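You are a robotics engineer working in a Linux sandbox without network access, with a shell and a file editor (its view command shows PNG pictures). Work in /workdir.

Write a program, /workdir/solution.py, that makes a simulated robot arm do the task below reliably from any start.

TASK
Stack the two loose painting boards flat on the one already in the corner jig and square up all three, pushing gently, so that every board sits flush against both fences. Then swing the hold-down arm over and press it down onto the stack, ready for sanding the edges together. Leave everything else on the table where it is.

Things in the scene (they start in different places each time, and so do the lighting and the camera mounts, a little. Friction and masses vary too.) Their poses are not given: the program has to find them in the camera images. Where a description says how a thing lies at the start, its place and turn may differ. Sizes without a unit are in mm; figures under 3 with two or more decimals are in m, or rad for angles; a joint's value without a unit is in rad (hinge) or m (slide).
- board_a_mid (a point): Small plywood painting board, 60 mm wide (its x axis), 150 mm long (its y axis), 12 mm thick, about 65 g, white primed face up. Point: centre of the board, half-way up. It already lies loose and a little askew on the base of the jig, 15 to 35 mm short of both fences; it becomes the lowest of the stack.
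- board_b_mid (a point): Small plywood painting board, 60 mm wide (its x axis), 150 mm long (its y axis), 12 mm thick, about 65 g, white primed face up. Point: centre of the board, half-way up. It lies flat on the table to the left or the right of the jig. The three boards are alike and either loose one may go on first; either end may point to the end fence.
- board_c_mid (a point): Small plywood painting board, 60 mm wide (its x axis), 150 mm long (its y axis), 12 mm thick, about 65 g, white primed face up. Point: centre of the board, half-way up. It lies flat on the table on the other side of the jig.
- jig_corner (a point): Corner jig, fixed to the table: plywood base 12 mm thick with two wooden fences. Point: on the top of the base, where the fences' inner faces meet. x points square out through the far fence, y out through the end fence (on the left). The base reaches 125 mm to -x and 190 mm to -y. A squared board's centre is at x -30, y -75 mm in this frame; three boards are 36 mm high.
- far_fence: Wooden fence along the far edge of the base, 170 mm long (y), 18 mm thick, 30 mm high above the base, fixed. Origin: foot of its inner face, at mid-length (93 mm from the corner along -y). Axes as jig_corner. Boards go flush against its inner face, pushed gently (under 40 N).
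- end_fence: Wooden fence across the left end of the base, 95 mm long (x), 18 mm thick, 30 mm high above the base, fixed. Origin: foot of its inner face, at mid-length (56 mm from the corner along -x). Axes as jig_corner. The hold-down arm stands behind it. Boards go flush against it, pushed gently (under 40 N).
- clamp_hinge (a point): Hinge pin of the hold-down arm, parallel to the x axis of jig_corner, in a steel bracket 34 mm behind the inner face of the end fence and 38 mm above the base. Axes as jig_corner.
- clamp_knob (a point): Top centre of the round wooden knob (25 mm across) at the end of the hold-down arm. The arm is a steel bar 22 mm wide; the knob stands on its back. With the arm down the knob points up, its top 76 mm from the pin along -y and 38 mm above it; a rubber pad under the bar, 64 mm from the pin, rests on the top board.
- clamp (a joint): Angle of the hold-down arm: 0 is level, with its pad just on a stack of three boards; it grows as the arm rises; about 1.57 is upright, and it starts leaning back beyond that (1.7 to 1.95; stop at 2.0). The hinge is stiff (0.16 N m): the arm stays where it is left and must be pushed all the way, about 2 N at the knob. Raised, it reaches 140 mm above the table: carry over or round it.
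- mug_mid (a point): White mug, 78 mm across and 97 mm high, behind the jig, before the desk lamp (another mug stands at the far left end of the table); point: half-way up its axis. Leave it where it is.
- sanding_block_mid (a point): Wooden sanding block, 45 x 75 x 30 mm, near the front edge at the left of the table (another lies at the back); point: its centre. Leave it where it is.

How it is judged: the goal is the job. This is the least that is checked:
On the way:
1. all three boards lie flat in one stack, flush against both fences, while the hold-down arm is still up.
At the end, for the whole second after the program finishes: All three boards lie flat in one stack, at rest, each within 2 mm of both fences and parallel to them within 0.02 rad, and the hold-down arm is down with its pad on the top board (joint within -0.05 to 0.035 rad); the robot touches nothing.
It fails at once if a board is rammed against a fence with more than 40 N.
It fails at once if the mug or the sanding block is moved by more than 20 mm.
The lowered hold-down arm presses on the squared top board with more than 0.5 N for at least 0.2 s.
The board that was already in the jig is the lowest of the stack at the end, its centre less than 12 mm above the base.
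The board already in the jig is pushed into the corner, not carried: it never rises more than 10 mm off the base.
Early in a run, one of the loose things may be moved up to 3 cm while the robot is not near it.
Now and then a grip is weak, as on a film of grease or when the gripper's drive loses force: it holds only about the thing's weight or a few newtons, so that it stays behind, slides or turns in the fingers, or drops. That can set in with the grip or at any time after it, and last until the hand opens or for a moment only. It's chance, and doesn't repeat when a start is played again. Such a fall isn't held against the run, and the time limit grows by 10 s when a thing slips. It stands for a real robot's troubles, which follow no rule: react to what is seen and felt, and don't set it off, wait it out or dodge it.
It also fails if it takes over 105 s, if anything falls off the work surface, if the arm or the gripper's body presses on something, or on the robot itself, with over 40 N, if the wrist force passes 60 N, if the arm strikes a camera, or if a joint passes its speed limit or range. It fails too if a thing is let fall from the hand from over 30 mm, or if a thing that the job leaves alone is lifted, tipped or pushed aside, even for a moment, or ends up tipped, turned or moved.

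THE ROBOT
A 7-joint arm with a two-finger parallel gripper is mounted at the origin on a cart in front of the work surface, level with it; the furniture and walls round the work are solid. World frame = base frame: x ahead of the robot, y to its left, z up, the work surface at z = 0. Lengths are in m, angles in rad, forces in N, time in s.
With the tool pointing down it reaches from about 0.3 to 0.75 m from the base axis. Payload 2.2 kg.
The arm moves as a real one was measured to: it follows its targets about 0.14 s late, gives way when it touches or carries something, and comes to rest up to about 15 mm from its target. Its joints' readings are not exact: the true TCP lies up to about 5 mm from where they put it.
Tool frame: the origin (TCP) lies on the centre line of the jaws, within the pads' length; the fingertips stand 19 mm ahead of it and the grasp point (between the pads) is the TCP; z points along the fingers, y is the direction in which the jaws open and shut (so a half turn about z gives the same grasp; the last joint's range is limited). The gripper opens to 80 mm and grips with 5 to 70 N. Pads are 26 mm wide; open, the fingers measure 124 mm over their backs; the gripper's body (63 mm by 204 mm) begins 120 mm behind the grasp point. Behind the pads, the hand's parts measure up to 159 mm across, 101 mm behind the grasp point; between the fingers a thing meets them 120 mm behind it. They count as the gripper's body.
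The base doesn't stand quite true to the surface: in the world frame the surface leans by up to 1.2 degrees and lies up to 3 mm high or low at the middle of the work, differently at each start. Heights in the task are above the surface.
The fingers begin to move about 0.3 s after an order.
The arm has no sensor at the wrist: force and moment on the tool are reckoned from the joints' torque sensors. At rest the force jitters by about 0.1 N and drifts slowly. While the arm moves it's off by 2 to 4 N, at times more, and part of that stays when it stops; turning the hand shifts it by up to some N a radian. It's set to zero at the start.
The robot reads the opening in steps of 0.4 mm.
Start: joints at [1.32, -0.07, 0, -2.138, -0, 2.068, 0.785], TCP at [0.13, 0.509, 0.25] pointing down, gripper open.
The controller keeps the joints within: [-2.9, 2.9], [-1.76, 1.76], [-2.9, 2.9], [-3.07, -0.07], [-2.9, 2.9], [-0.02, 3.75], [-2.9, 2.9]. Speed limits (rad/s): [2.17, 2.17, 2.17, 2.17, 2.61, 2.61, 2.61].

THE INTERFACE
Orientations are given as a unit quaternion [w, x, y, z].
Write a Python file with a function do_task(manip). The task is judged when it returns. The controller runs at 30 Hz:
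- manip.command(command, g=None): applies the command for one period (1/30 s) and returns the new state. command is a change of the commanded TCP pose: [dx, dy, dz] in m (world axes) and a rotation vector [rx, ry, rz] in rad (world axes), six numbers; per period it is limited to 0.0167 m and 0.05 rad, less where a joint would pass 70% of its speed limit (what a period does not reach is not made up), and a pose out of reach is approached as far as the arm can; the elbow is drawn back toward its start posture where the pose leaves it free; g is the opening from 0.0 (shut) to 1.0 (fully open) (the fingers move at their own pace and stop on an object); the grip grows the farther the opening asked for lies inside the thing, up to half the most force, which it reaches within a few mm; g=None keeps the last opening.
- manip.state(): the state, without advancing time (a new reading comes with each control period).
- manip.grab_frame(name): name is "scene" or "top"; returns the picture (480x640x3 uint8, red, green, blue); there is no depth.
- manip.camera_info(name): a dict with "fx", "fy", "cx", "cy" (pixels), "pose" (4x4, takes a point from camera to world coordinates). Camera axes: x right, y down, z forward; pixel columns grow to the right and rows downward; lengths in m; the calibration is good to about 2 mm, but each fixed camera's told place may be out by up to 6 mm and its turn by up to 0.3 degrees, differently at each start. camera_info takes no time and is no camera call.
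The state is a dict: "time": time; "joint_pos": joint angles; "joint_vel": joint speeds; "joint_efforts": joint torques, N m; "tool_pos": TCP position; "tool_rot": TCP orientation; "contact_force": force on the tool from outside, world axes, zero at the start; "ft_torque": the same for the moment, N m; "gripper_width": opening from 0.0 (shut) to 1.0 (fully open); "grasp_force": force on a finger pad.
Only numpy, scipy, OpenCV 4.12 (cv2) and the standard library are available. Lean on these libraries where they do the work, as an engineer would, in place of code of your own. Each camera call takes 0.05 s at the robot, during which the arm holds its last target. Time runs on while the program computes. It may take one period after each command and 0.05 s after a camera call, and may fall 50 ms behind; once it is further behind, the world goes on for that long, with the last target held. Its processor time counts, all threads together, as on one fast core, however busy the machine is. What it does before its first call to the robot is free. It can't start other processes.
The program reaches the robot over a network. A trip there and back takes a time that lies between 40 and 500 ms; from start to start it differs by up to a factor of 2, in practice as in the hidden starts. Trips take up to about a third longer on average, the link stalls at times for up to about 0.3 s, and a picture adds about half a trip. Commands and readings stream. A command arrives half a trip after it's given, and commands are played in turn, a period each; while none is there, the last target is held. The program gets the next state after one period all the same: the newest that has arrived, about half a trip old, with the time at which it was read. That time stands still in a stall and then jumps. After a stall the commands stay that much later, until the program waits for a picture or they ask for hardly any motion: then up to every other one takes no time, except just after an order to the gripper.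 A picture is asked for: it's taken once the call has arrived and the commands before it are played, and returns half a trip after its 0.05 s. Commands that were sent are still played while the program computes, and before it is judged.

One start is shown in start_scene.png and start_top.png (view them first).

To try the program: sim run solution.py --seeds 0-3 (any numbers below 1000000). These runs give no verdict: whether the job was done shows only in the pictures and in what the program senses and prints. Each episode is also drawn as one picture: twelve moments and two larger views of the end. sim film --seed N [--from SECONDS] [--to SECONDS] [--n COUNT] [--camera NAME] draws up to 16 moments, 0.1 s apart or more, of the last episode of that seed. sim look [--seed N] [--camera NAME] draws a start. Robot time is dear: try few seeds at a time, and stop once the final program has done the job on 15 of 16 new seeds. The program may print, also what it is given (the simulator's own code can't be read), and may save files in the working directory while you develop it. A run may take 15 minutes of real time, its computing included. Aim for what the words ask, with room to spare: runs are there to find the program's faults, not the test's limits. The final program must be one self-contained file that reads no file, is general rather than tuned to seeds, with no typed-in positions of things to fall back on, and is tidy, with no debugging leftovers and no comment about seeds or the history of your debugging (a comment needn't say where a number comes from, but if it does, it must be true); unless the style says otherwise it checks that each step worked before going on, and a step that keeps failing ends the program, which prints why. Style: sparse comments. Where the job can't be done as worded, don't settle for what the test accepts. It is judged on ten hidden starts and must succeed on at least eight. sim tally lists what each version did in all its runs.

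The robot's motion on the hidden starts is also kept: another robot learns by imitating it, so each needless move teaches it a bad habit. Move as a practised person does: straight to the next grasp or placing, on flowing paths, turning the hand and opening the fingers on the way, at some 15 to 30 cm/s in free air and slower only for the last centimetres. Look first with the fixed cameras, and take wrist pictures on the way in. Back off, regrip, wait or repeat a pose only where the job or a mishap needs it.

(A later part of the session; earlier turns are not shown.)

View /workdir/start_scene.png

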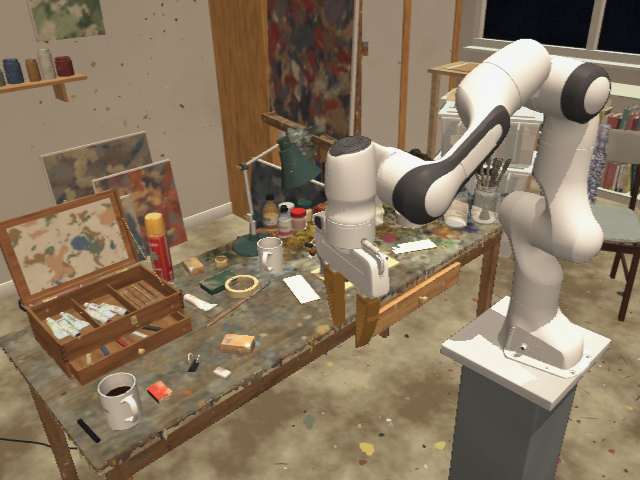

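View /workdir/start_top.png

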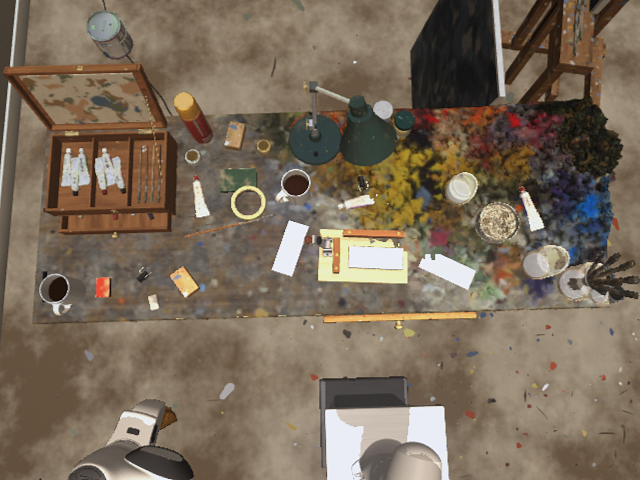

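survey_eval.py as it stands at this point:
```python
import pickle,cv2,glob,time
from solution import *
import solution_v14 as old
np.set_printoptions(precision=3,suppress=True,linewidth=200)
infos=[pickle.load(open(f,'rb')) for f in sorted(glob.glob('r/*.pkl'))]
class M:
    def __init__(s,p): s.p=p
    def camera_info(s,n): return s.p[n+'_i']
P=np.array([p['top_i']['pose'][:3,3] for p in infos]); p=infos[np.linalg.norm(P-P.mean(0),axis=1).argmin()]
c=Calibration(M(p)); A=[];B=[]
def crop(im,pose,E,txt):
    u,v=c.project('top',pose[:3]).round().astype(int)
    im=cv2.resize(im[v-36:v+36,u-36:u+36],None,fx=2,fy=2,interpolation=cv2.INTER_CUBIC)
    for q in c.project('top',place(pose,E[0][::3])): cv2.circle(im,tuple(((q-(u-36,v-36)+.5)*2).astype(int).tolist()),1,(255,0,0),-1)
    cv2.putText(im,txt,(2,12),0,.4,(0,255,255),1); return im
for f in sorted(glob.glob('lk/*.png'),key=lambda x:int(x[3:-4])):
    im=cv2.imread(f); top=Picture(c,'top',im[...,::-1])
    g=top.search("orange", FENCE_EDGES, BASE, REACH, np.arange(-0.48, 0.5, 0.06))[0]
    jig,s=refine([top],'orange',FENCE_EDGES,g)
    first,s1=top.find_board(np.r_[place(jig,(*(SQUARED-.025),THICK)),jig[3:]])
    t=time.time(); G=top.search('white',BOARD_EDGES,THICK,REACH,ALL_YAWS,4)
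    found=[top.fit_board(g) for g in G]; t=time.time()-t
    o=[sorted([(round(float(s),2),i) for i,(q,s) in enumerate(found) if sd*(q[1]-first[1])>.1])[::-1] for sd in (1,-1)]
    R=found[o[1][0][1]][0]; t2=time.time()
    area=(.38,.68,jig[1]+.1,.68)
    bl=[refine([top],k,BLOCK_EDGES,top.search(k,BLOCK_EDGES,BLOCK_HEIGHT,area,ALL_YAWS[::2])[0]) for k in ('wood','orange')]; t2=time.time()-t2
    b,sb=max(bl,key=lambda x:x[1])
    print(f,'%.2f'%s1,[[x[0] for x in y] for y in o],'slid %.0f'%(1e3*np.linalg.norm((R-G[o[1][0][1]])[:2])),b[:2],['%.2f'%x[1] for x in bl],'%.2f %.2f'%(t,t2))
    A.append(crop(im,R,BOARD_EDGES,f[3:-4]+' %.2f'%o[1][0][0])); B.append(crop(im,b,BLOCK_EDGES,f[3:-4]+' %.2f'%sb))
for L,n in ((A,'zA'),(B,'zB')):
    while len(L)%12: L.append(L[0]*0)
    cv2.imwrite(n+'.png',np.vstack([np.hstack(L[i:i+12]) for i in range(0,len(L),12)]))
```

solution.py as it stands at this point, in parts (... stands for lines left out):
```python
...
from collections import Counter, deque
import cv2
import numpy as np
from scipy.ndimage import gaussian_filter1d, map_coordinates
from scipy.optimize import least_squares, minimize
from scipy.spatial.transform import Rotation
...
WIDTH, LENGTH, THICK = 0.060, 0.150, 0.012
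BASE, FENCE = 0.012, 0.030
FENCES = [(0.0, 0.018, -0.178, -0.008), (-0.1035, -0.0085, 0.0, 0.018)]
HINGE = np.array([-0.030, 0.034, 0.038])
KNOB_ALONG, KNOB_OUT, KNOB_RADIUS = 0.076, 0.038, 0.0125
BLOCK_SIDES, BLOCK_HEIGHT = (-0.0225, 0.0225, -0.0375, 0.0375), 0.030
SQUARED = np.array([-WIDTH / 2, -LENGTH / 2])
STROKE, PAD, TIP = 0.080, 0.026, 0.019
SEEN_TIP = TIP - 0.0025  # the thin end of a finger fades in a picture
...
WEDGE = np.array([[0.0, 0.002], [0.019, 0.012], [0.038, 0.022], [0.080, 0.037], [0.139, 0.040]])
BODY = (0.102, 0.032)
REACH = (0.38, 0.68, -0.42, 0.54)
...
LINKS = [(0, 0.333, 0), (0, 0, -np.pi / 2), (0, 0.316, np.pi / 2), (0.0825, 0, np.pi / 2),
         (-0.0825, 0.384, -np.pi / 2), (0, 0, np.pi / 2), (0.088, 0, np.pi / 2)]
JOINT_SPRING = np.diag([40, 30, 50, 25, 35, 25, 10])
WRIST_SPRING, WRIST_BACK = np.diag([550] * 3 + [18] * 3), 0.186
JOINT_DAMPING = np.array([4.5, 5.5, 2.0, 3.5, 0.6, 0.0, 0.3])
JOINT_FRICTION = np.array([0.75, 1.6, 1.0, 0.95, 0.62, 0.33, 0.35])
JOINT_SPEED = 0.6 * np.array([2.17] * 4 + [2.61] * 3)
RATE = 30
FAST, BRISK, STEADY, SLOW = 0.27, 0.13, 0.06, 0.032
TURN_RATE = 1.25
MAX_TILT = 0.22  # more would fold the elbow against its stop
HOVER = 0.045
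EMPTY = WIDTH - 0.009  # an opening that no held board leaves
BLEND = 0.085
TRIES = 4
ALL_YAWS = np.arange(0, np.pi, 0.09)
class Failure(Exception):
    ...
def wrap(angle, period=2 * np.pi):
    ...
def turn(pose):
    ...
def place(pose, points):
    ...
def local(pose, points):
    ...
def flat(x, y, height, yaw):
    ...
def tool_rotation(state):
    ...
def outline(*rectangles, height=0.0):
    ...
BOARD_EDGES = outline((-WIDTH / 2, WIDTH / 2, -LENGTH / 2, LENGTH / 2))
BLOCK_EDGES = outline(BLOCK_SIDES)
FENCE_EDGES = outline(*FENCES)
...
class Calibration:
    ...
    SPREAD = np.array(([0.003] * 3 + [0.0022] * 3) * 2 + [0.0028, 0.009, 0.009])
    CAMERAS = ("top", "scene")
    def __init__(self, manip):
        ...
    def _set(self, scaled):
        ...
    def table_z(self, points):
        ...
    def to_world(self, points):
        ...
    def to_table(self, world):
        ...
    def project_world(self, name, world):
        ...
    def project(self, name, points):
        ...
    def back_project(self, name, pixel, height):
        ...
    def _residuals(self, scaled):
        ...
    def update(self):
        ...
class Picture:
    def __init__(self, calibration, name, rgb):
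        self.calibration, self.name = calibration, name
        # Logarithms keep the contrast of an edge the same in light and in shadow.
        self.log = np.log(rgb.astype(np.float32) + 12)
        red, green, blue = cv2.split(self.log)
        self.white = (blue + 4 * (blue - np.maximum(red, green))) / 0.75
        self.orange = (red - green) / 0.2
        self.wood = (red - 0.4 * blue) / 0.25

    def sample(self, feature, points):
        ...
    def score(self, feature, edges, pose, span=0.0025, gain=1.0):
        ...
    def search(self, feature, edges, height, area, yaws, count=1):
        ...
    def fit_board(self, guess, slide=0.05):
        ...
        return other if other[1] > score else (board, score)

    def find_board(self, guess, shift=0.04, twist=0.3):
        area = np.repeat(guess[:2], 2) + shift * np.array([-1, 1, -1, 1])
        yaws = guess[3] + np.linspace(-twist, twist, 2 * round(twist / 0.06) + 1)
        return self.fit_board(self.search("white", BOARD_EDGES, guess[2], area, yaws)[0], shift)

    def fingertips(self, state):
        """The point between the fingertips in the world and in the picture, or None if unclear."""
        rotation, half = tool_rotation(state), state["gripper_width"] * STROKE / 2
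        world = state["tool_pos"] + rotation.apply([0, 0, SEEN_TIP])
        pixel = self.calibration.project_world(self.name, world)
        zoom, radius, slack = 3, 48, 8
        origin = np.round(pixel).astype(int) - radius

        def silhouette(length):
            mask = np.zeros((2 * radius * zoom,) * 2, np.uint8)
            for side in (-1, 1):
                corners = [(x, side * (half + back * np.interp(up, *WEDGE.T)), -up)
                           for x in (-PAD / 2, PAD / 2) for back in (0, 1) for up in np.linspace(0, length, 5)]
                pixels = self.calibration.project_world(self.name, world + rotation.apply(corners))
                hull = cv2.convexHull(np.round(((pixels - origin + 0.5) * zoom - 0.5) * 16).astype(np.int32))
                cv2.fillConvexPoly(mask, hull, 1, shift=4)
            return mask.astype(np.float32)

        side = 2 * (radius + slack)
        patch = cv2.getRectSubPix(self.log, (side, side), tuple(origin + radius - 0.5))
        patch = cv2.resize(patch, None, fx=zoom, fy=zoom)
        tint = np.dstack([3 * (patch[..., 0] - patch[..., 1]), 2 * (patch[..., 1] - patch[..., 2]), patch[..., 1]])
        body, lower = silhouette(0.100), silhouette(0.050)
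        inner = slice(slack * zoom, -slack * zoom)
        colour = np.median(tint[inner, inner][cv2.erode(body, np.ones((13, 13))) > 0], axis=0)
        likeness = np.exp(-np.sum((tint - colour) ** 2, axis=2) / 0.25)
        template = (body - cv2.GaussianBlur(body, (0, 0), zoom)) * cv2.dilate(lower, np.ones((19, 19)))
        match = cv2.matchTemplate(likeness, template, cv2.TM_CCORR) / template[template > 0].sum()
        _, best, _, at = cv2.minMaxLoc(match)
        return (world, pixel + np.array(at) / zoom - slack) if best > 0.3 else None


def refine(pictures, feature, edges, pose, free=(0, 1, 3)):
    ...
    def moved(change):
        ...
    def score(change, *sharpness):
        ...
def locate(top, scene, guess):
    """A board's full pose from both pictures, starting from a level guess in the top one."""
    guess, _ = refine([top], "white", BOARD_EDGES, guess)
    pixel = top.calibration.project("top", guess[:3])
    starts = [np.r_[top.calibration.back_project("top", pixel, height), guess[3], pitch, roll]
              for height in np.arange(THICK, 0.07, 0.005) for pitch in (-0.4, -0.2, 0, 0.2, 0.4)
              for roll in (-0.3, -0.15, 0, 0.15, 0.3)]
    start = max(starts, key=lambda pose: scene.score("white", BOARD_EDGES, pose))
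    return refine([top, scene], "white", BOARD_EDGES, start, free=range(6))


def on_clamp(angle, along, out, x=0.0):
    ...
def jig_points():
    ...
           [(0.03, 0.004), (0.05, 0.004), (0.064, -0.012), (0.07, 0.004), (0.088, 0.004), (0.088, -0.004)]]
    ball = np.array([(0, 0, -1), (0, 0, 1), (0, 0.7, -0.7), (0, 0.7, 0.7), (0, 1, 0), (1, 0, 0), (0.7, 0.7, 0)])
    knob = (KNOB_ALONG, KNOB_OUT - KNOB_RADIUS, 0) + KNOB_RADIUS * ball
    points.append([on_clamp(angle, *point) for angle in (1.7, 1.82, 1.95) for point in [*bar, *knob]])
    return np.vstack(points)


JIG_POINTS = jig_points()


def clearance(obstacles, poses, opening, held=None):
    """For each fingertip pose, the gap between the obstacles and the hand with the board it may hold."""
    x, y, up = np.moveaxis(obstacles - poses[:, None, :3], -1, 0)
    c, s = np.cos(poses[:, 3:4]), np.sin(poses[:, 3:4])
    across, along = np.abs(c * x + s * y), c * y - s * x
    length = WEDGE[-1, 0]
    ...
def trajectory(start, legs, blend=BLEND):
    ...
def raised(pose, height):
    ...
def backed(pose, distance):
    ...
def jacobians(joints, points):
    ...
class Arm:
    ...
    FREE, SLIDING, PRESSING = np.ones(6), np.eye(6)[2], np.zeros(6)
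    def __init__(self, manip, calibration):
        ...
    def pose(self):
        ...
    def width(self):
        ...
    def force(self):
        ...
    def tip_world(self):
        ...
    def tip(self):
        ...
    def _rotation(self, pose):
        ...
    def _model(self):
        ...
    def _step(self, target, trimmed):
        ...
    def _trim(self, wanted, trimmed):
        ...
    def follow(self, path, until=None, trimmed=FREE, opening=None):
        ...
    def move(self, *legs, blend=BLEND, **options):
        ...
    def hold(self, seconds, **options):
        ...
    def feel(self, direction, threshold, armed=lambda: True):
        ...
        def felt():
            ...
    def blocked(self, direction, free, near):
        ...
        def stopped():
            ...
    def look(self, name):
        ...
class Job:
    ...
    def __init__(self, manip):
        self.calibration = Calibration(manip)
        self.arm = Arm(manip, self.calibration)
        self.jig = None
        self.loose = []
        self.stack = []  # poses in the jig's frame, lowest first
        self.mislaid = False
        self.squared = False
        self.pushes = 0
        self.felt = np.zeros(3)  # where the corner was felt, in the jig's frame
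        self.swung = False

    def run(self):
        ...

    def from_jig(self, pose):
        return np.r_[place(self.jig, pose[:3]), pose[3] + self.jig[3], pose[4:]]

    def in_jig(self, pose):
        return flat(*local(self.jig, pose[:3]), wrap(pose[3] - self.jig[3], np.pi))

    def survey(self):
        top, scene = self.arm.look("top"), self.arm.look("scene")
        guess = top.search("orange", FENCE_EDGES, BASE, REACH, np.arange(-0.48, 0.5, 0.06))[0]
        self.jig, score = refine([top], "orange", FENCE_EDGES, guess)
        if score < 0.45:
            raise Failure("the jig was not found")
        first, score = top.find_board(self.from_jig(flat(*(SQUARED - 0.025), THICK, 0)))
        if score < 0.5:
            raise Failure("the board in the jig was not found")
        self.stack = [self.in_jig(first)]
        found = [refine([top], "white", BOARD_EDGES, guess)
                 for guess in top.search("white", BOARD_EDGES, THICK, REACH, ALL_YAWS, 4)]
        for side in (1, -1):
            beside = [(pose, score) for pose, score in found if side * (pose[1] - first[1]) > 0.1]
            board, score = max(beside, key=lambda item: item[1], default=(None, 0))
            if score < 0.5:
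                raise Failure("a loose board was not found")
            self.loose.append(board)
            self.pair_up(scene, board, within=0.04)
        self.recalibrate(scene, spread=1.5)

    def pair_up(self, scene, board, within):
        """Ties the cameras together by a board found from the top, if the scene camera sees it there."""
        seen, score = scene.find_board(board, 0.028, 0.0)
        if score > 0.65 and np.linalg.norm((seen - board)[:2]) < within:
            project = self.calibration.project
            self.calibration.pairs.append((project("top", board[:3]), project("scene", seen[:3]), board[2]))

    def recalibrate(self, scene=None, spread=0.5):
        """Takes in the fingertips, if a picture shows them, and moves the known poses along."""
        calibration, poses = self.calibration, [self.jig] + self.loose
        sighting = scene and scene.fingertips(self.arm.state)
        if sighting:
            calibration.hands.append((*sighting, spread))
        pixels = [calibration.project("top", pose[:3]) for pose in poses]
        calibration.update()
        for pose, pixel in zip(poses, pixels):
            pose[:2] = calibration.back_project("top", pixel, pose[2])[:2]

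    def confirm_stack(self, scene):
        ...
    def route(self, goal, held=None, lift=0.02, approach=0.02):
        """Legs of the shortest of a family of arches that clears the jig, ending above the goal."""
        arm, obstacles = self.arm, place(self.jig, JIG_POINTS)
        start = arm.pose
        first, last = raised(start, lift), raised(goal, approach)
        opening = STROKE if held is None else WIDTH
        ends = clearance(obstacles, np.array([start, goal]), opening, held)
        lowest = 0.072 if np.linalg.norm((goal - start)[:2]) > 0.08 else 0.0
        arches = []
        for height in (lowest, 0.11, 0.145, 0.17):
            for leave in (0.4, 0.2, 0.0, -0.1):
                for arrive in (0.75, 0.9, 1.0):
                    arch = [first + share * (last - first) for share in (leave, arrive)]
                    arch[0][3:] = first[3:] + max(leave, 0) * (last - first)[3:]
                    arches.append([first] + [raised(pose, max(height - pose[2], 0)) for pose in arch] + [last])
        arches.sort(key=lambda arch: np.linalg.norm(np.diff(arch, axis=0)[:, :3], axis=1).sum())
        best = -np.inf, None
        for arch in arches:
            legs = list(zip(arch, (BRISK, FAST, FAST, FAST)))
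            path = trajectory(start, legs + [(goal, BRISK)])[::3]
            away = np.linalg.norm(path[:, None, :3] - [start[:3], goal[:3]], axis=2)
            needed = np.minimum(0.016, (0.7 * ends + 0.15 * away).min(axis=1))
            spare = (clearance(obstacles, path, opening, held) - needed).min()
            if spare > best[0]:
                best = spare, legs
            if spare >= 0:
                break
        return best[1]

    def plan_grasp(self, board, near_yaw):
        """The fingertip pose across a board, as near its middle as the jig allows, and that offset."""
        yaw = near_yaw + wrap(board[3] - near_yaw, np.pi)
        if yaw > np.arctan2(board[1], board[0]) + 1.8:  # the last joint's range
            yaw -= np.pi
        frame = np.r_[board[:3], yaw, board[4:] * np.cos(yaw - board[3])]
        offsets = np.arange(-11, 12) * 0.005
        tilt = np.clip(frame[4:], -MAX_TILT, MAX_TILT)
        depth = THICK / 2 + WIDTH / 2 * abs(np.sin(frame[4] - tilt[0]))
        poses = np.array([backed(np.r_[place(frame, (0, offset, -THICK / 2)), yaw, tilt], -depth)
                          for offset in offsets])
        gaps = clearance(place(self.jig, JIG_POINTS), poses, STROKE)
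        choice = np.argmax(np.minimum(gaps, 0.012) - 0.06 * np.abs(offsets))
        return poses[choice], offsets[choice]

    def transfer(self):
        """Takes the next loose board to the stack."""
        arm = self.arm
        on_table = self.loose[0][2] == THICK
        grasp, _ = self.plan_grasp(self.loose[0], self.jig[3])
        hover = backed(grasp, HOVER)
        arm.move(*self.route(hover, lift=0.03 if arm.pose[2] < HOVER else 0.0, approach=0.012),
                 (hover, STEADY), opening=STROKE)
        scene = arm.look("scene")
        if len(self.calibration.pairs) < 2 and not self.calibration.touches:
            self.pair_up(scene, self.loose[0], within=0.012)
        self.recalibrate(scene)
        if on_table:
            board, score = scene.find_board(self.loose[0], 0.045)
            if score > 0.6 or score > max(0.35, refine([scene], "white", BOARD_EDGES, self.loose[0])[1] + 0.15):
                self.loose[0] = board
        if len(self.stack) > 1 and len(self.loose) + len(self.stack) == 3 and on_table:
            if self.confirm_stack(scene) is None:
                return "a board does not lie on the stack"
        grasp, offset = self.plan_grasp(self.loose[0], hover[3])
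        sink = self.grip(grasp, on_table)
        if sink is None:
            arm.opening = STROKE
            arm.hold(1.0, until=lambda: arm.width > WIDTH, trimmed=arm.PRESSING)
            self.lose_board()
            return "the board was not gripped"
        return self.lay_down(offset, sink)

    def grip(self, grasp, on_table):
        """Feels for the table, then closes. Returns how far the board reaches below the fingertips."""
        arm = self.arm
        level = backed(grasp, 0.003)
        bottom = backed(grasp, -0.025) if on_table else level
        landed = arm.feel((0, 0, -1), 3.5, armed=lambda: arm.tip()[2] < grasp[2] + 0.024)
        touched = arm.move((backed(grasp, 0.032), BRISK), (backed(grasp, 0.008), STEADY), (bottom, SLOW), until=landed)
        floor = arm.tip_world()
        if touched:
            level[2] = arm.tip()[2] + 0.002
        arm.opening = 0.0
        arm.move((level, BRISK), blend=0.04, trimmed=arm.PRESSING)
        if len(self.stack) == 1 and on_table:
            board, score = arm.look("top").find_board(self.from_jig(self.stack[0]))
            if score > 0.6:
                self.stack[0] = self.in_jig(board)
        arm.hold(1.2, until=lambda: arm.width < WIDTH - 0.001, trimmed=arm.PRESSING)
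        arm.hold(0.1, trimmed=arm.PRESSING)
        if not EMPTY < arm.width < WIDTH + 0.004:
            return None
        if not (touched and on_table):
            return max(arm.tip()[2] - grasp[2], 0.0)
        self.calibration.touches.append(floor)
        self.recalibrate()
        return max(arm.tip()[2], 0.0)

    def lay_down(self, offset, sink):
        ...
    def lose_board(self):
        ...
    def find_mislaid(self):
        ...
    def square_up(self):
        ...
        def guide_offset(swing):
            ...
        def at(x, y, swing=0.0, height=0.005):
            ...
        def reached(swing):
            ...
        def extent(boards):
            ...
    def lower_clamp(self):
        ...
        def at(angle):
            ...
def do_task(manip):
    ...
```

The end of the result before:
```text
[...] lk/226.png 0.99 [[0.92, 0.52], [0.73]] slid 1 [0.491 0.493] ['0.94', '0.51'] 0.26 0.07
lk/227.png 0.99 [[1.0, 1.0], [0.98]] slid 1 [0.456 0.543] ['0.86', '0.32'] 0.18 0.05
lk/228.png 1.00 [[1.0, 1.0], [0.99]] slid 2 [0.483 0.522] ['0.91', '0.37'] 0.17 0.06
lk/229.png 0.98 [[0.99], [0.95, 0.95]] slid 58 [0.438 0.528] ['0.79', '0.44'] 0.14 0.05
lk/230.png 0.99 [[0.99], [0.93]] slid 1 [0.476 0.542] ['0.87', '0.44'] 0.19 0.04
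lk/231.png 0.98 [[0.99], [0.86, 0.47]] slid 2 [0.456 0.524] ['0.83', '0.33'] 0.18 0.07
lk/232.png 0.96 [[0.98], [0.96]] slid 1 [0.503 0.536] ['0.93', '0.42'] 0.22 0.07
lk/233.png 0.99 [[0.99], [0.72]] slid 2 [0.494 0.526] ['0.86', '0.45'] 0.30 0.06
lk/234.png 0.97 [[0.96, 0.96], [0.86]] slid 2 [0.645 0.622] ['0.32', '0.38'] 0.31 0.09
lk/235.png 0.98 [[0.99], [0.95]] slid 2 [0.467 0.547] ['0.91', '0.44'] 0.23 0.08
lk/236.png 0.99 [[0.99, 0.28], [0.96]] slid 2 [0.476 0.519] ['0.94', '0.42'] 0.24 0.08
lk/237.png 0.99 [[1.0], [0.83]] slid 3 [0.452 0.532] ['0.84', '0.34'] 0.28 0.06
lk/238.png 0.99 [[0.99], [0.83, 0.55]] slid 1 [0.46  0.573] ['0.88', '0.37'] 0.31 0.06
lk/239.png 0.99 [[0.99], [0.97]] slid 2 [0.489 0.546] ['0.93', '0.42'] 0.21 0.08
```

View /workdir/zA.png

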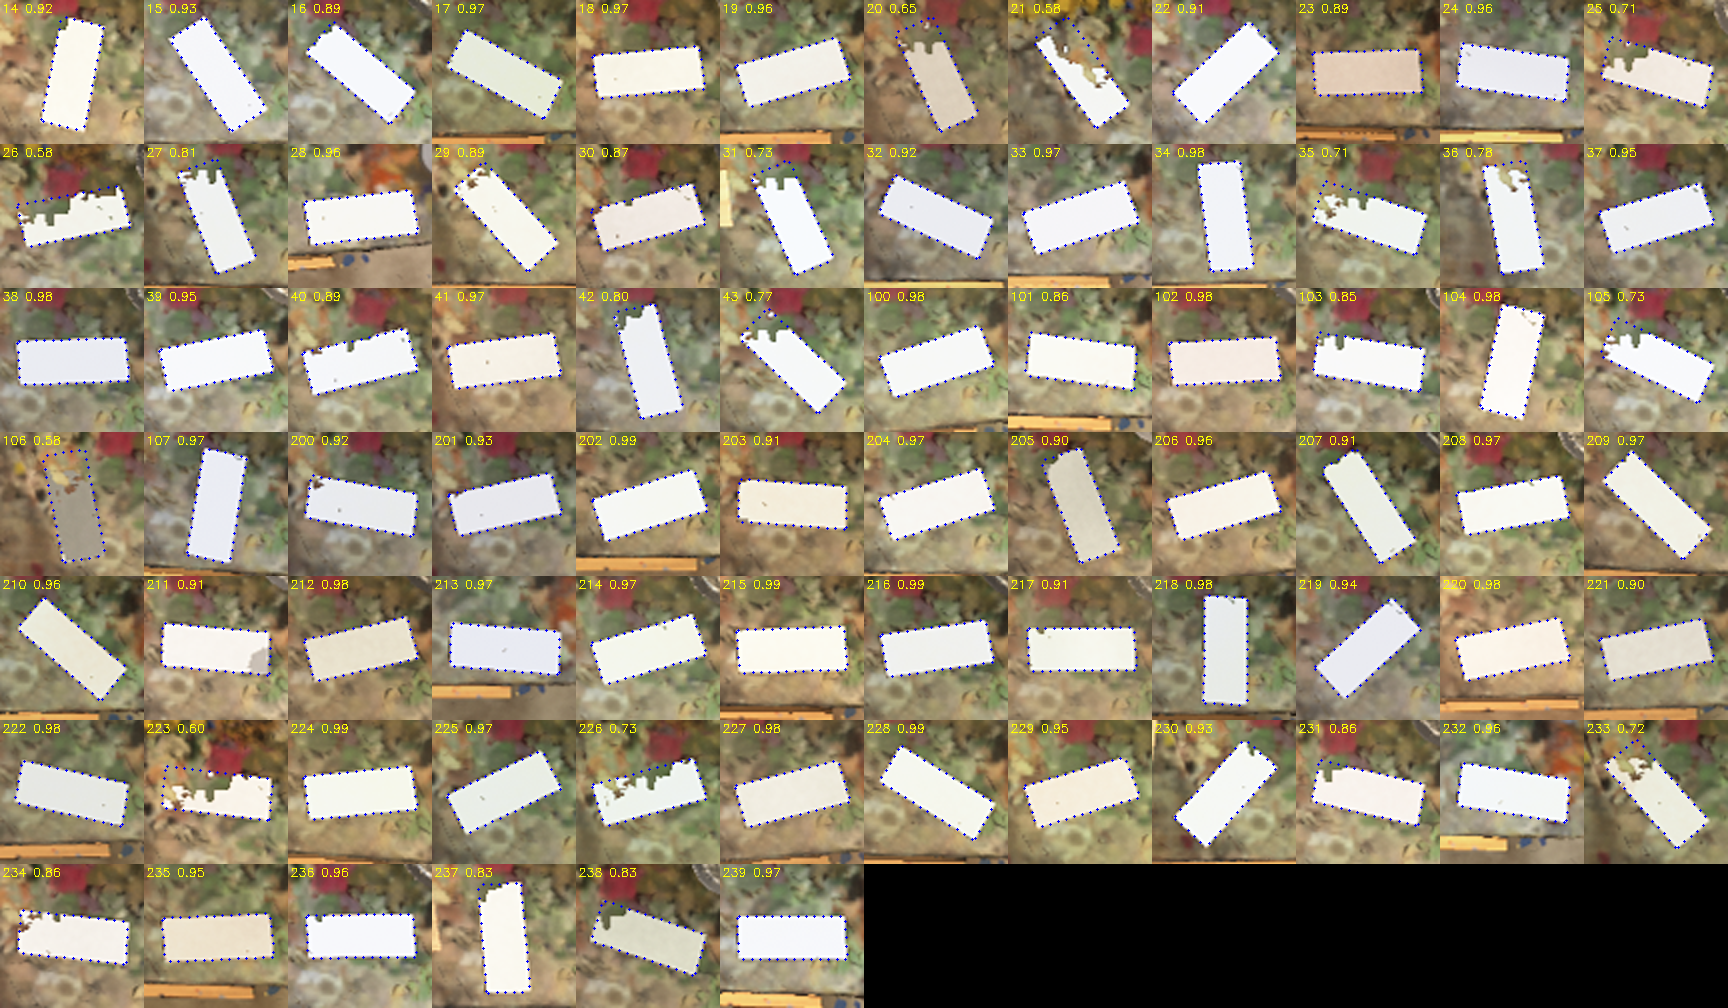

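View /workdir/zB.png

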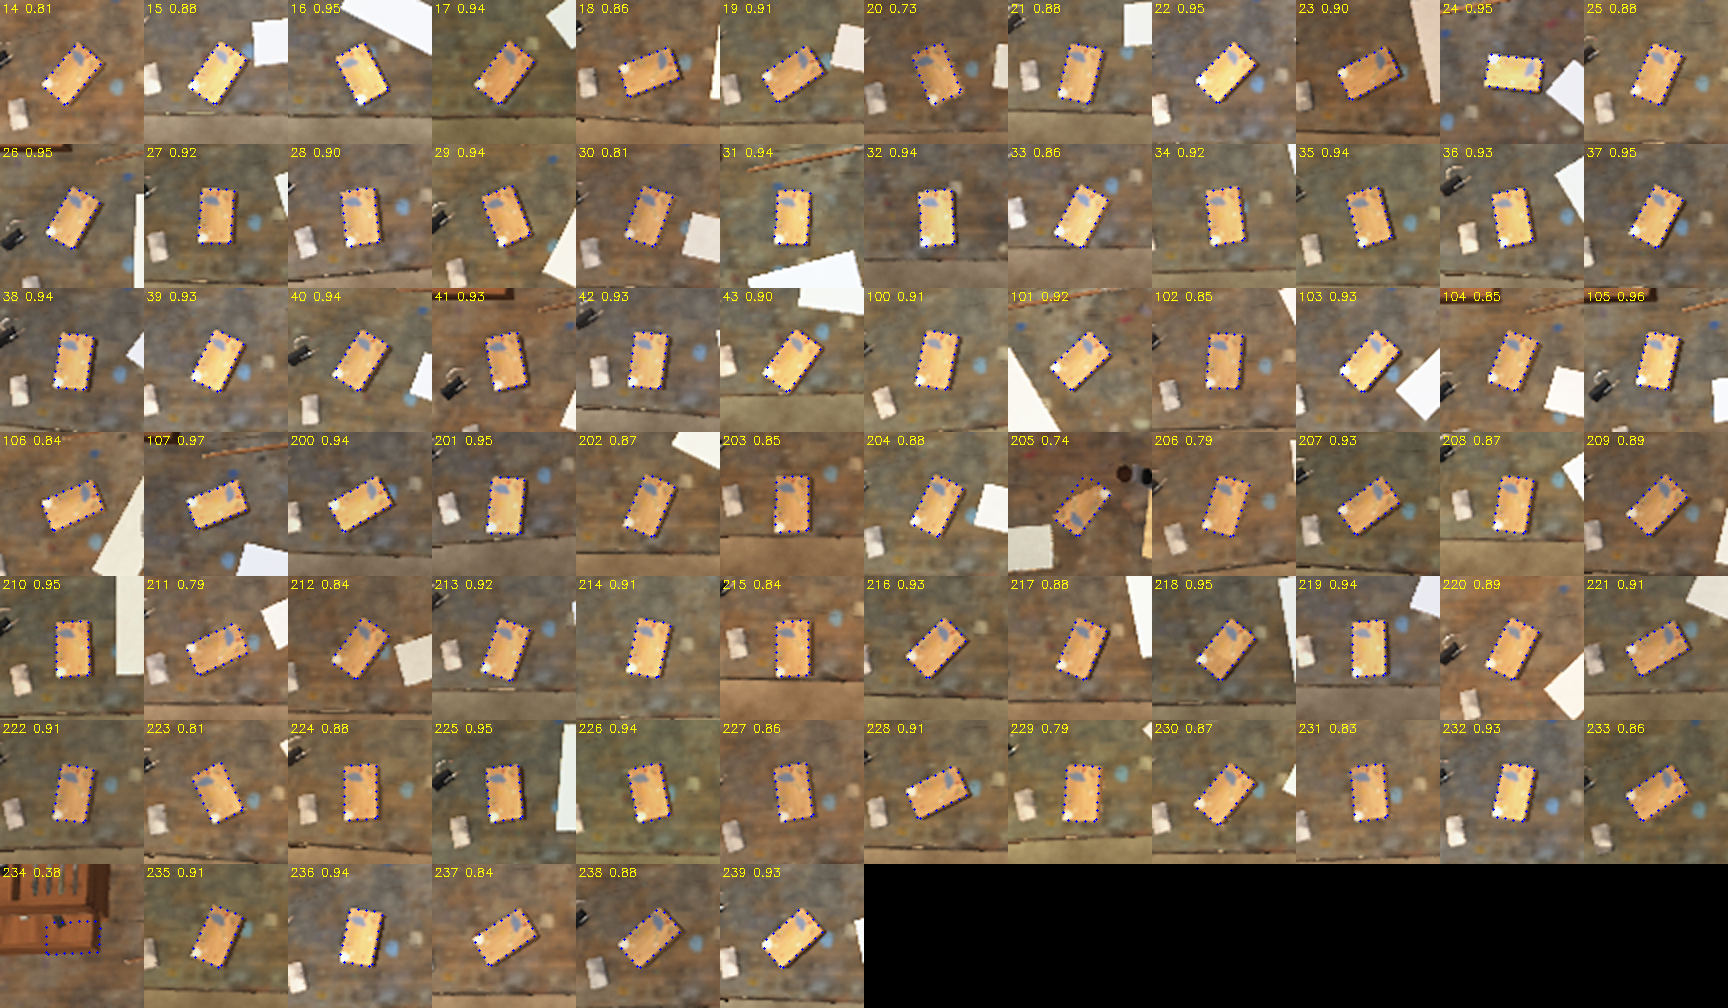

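```bash
cd /workdir && python3 - <<'E'
s=open('solution.py').read()
def rep(a,b):
    global s
    assert s.count(a)==1,(s.count(a),a)
    s=s.replace(a,b)
rep('''        self.wood = (red - 0.4 * blue) / 0.25
''','''        self.lit_wood = (red - 0.4 * blue) / 0.25
        self.shaded_wood = -blue / 0.4
''')
rep('''JIG_POINTS = jig_points()
''','''JIG_POINTS = jig_points()
BLOCK_POINTS = np.vstack([BLOCK_EDGES[0][::3] - (0, 0, depth) for depth in (0.0, 0.011, 0.022)])
''')
rep('''        self.jig = None
''','''        self.jig = self.block = None
''')
rep('''        found = [refine([top], "white", BOARD_EDGES, guess)
                 for guess in top.search("white", BOARD_EDGES, THICK, REACH, ALL_YAWS, 4)]
''','''        found = [top.fit_board(guess) for guess in top.search("white", BOARD_EDGES, THICK, REACH, ALL_YAWS, 3)]
''')
rep('''            if score < 0.5:
                raise Failure("a loose board was not found")
            self.loose.append(board)
            self.pair_up(scene, board, within=0.04)
''','''            if score < 0.42:
                raise Failure("a loose board was not found")
            self.loose.append(board)
            self.pair_up(scene, board)
        self.block = top.find_block((*REACH[:2], self.jig[1] + 0.1, REACH[3] + 0.12))
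''')
rep('''    def fingertips(self, state):''','''    def find_block(self, area):
        """The likeliest pose of the sanding block's top face."""
        fits = []
        for feature in ("lit_wood", "shaded_wood"):
            guess = self.search(feature, BLOCK_EDGES, BLOCK_HEIGHT, area, ALL_YAWS[::2])[0]
            fits.append(refine([self], feature, BLOCK_EDGES, guess))
            if fits[-1][1] > 0.7:
                break
        return max(fits, key=lambda fit: fit[1])[0]

    def fingertips(self, state):''')
rep('''    def pair_up(self, scene, board, within):''','''    def review(self, scene):
        """Looks again from the top at the boards not in the hand, which may have been moved."""
        top = self.arm.look("top")
        boards = [self.from_jig(self.stack[0])] + self.loose[1:]
        for board in boards:
            seen, score = top.find_board(board)
            if score > 0.5:
                if np.linalg.norm((seen - board)[:2]) < 0.003:
                    self.pair_up(scene, seen)
                board[:] = seen
        self.stack[0] = self.in_jig(boards[0])

    def pair_up(self, scene, board, within=0.04):''')
rep('if score > 0.65 and np.linalg.norm((seen - board)[:2]) < within:','if score > 0.5 and np.linalg.norm((seen - board)[:2]) < within:')
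rep('[self.jig] + self.loose\n','[self.jig, self.block] + self.loose\n')
rep('''    def survey(self):''','''    def obstacles(self):
        return np.vstack([place(self.jig, JIG_POINTS), place(self.block, BLOCK_POINTS)])

    def survey(self):''')
rep('self.arm, place(self.jig, JIG_POINTS)','self.arm, self.obstacles()')
rep('clearance(place(self.jig, JIG_POINTS), poses','clearance(self.obstacles(), poses')
rep('arches that clears the jig,','arches that clears the obstacles,')
rep('as near its middle as the jig allows','as near its middle as obstacles allow')
rep('self.grip(grasp, on_table)','self.grip(grasp, on_table, scene)')
rep('def grip(self, grasp, on_table):','def grip(self, grasp, on_table, scene):')
rep('''            board, score = arm.look("top").find_board(self.from_jig(self.stack[0]))
            if score > 0.6:
                self.stack[0] = self.in_jig(board)
''','''            self.review(scene)
''')
rep('''    guess, _ = refine([top], "white", BOARD_EDGES, guess)
''','''    guess, _ = top.fit_board(guess)
''')
open('solution.py','w').write(s)
E
sed -i "s/('wood','orange')/('lit_wood','shaded_wood')/; s/ALL_YAWS,4)/ALL_YAWS,4)/" survey_eval.py; python3 survey_eval.py | awk '{print $1,$(NF-3),$(NF-2)}' | tr '\n' ' '
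cat > pairs_eval.py <<'E'
import pickle,cv2,glob,time
from solution import *
np.set_printoptions(precision=1,suppress=True,linewidth=200)
class M:
    def __init__(s,p): s.p=p; s.i=0
    def camera_info(s,n): return s.p[n+'_i']
    def state(s): return s.p['pics'][max(s.i-1,0)][2]
    def grab_frame(s,n): s.i+=1; assert s.p['pics'][s.i-1][0]==n; return s.p['pics'][s.i-1][1]
for f in sorted(glob.glob('r/*.pkl')):
    p=pickle.load(open(f,'rb')); m=M(p); j=Job(m); c=j.calibration
    def look(n):
        im=m.grab_frame(n); j.arm.state=m.state(); return Picture(c,n,im)
    j.arm.look=look
    t=time.process_time(); j.survey(); t=time.process_time()-t; n0=len(c.pairs)
    sc=look('scene'); j.recalibrate(sc)
    t2=time.process_time(); j.review(sc); t2=time.process_time()-t2; n1=len(c.pairs); j.recalibrate()
    res=np.array([c.project("scene", c.back_project("top", a, h)) - b for a,b,h in c.pairs])
    out=[]
    for n,im,s in p['pics'][4:]:
        if n=='scene' and np.linalg.norm(s['tool_pos'][:2]-j.loose[1][:2])<.06:
            b,sb=Picture(c,n,im).find_board(j.loose[1],.045); out.append((local(j.loose[1],b[:3])[:2]*1e3,round(float(sb),2)))
    print(f,n0,n1,'res',np.abs(res).max(1),'plane',c.plane*1e3,(p['scaled']*c.SPREAD)[12:]*1e3,out,'%.2f %.2f'%(t,t2))
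E
echo; python3 pairs_eval.py
```

```text
lk/14.png ['0.81', '0.42'] lk/15.png ['0.88', '0.45'] lk/16.png ['0.95', '0.48'] lk/17.png ['0.94', '0.46'] lk/18.png ['0.86', '0.38'] lk/19.png ['0.91', '0.43'] lk/20.png ['0.73', '0.34'] lk/21.png ['0.88', '0.38'] lk/22.png ['0.95', '0.47'] lk/23.png ['0.90', '0.46'] lk/24.png ['0.95', '0.41'] lk/25.png ['0.88', '0.41'] lk/26.png ['0.95', '0.46'] lk/27.png ['0.92', '0.42'] lk/28.png ['0.90', '0.46'] lk/29.png ['0.94', '0.47'] lk/30.png ['0.81', '0.39'] lk/31.png ['0.94', '0.38'] lk/32.png ['0.94', '0.46'] lk/33.png ['0.86', '0.40'] lk/34.png ['0.92', '0.45'] lk/35.png ['0.94', '0.45'] lk/36.png ['0.93', '0.46'] lk/37.png ['0.95', '0.47'] lk/38.png ['0.94', '0.39'] lk/39.png ['0.93', '0.47'] lk/40.png ['0.94', '0.37'] lk/41.png ['0.93', '0.47'] lk/42.png ['0.93', '0.46'] lk/43.png ['0.90', '0.46'] lk/100.png ['0.91', '0.43'] lk/101.png ['0.92', '0.48'] lk/102.png ['0.85', '0.42'] lk/103.png ['0.93', '0.47'] lk/104.png ['0.85', '0.37'] lk/105.png ['0.96', '0.48'] lk/106.png ['0.84', '0.43'] lk/107.png ['0.97', '0.45'] lk/200.png ['0.94', '0.45'] lk/201.png ['0.95', '0.54'] lk/202.png ['0.87', '0.37'] lk/203.png ['0.85', '0.43'] lk/204.png ['0.88', '0.41'] lk/205.png ['0.74', '0.40'] lk/206.png ['0.79', '0.42'] lk/207.png ['0.93', '0.45'] lk/208.png ['0.87', '0.41'] lk/209.png ['0.89', '0.45'] lk/210.png ['0.95', '0.50'] lk/211.png ['0.79', '0.32'] lk/212.png ['0.84', '0.36'] lk/213.png ['0.92', '0.44'] lk/214.png ['0.91', '0.45'] lk/215.png ['0.84', '0.47'] lk/216.png ['0.93', '0.43'] lk/217.png ['0.88', '0.54'] lk/218.png ['0.95', '0.47'] lk/219.png ['0.94', '0.45'] lk/220.png ['0.89', '0.46'] lk/221.png ['0.91', '0.45'] lk/222.png ['0.91', '0.45'] lk/223.png ['0.81', '0.44'] lk/224.png ['0.88', '0.44'] lk/225.png ['0.95', '0.42'] lk/226.png ['0.94', '0.42'] lk/227.png ['0.86', '0.43'] lk/228.png ['0.91', '0.46'] lk/229.png ['0.79', '0.36'] lk/230.png ['0.87', '0.45'] lk/231.png ['0.83', '0.43'] lk/232.png ['0.93', '0.46']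 lk/233.png ['0.86', '0.42'] lk/234.png ['0.32', '0.43'] lk/235.png ['0.91', '0.46'] lk/236.png ['0.94', '0.42'] lk/237.png ['0.84', '0.45'] lk/238.png ['0.88', '0.45'] lk/239.png ['0.93', '0.48'] 
r/0.3163.pkl 1 2 res [0.1 0.3] plane [-1.8 -1.1  1.8] [ 0.1  0.1 -0.3] [(array([8.4, 3.9]), 0.52)] 0.64 0.23
r/0.3295.pkl 2 4 res [0.3 0.2 0.3 0.1] plane [ 0.4  1.9 -6.9] [-0.5  0.4 -5.9] [(array([ 0.9, -0.6]), 0.78)] 0.47 0.16
r/0.3337.pkl 2 3 res [0.2 0.1 0.2] plane [-1.4 -0.1 -4.7] [-3.9 -0.  -3.2] [(array([ 1.1, -0.9]), 0.73)] 0.64 0.14
r/0.3405.pkl 2 3 res [0.2 0.2 0.1] plane [-1.6  0.2 -6.2] [ 1.4 -0.4 -5.6] [(array([-0.1,  1.2]), 0.8)] 0.56 0.13
r/0.3441.pkl 2 3 res [0.3 0.4 0.2] plane [-5.1  0.6 10.3] [-5.1  0.3 18.1] [(array([-0.5,  3.4]), 0.66)] 0.50 0.12
r/0.3482.pkl 2 3 res [0.2 0.3 0.1] plane [ 0.5  0.3 10.7] [-4.2  1.3 18.1] [(array([ 1. , -1.5]), 0.58)] 0.55 0.11
r/0.3507.pkl 2 3 res [0.2 0.3 0.1] plane [-1.   0.2 -4. ] [-2.   0.2 -4. ] [(array([0.6, 1.4]), 0.66)] 0.55 0.11
r/0.3512.pkl 2 4 res [0.1 0.1 0.3 0.2] plane [-3.3  0.1  0.8] [-0.9  0.   0.3] [(array([-0.1,  0.8]), 0.7)] 0.46 0.16
r/0.3522.pkl 2 3 res [0.1 0.1 0.1] plane [-1.4 -0.2 -0.6] [-1.  -0.9  0.9] [(array([-0. , -1.7]), 0.47)] 0.47 0.13
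r/0.3553.pkl 2 3 res [0.3 0.5 0.2] plane [-2.8  1.2 12.6] [-3.9  1.5 18.4] [(array([-2.2,  4. ]), 0.69)] 0.58 0.14
r/0.3601.pkl 2 3 res [0.3 0.4 0.8] plane [-2.1  2.3 -3.3] [ 0.2 -1.  -5.1] [(array([-0.4,  2.3]), 0.79)] 0.55 0.17
r/0.3661.pkl 2 3 res [0.2 0.4 0.2] plane [-1.2  0.   8.1] [-2.3  1.8  7.5] [(array([ 1.4, -0.9]), 0.57)] 0.66 0.10
r/0.3715.pkl 2 3 res [0.1 0.3 0. ] plane [-1.6  1.   4.4] [ 1.5 -0.8  5. ] [(array([-0.2,  1.8]), 0.76)] 0.40 0.10
r/0.3755.pkl 2 4 res [0.2 0.1 0.3 0.1] plane [-0.1 -0.   7.2] [-0.2  0.4  8.9] [(array([0.5, 0.5]), 0.62)] 0.51 0.22
r/0.3835.pkl 2 3 res [0.2 0.3 0.1] plane [-1.3  0.9  4.7] [-0.8  1.1  6.9] [(array([-1.3,  1.7]), 0.78)] 0.53 0.12
r/0.3854.pkl 2 4 res [0.3 0.2 0.1 0.2] plane [ 1.6 -1.3 -5.9] [ 2.3 -0.2  0.6] [(array([-0.7, -2. ]), 0.37)] 0.61 0.28
r/0.3896.pkl 2 4 res [0.1 0.1 0.2 0.1] plane [-1.8  0.6  0.3] [ 0.3 -0.4 -2.6] [(array([0.9, 0.5]), 0.83)] 0.58 0.16
r/0.3915.pkl 1 2 res [0.3 0.1] plane [-0.2 -0.3 -3.3] [ 2.5  1.4 -5.5] [(array([-11. , -20.3]), 0.44)] 0.49 0.15
```

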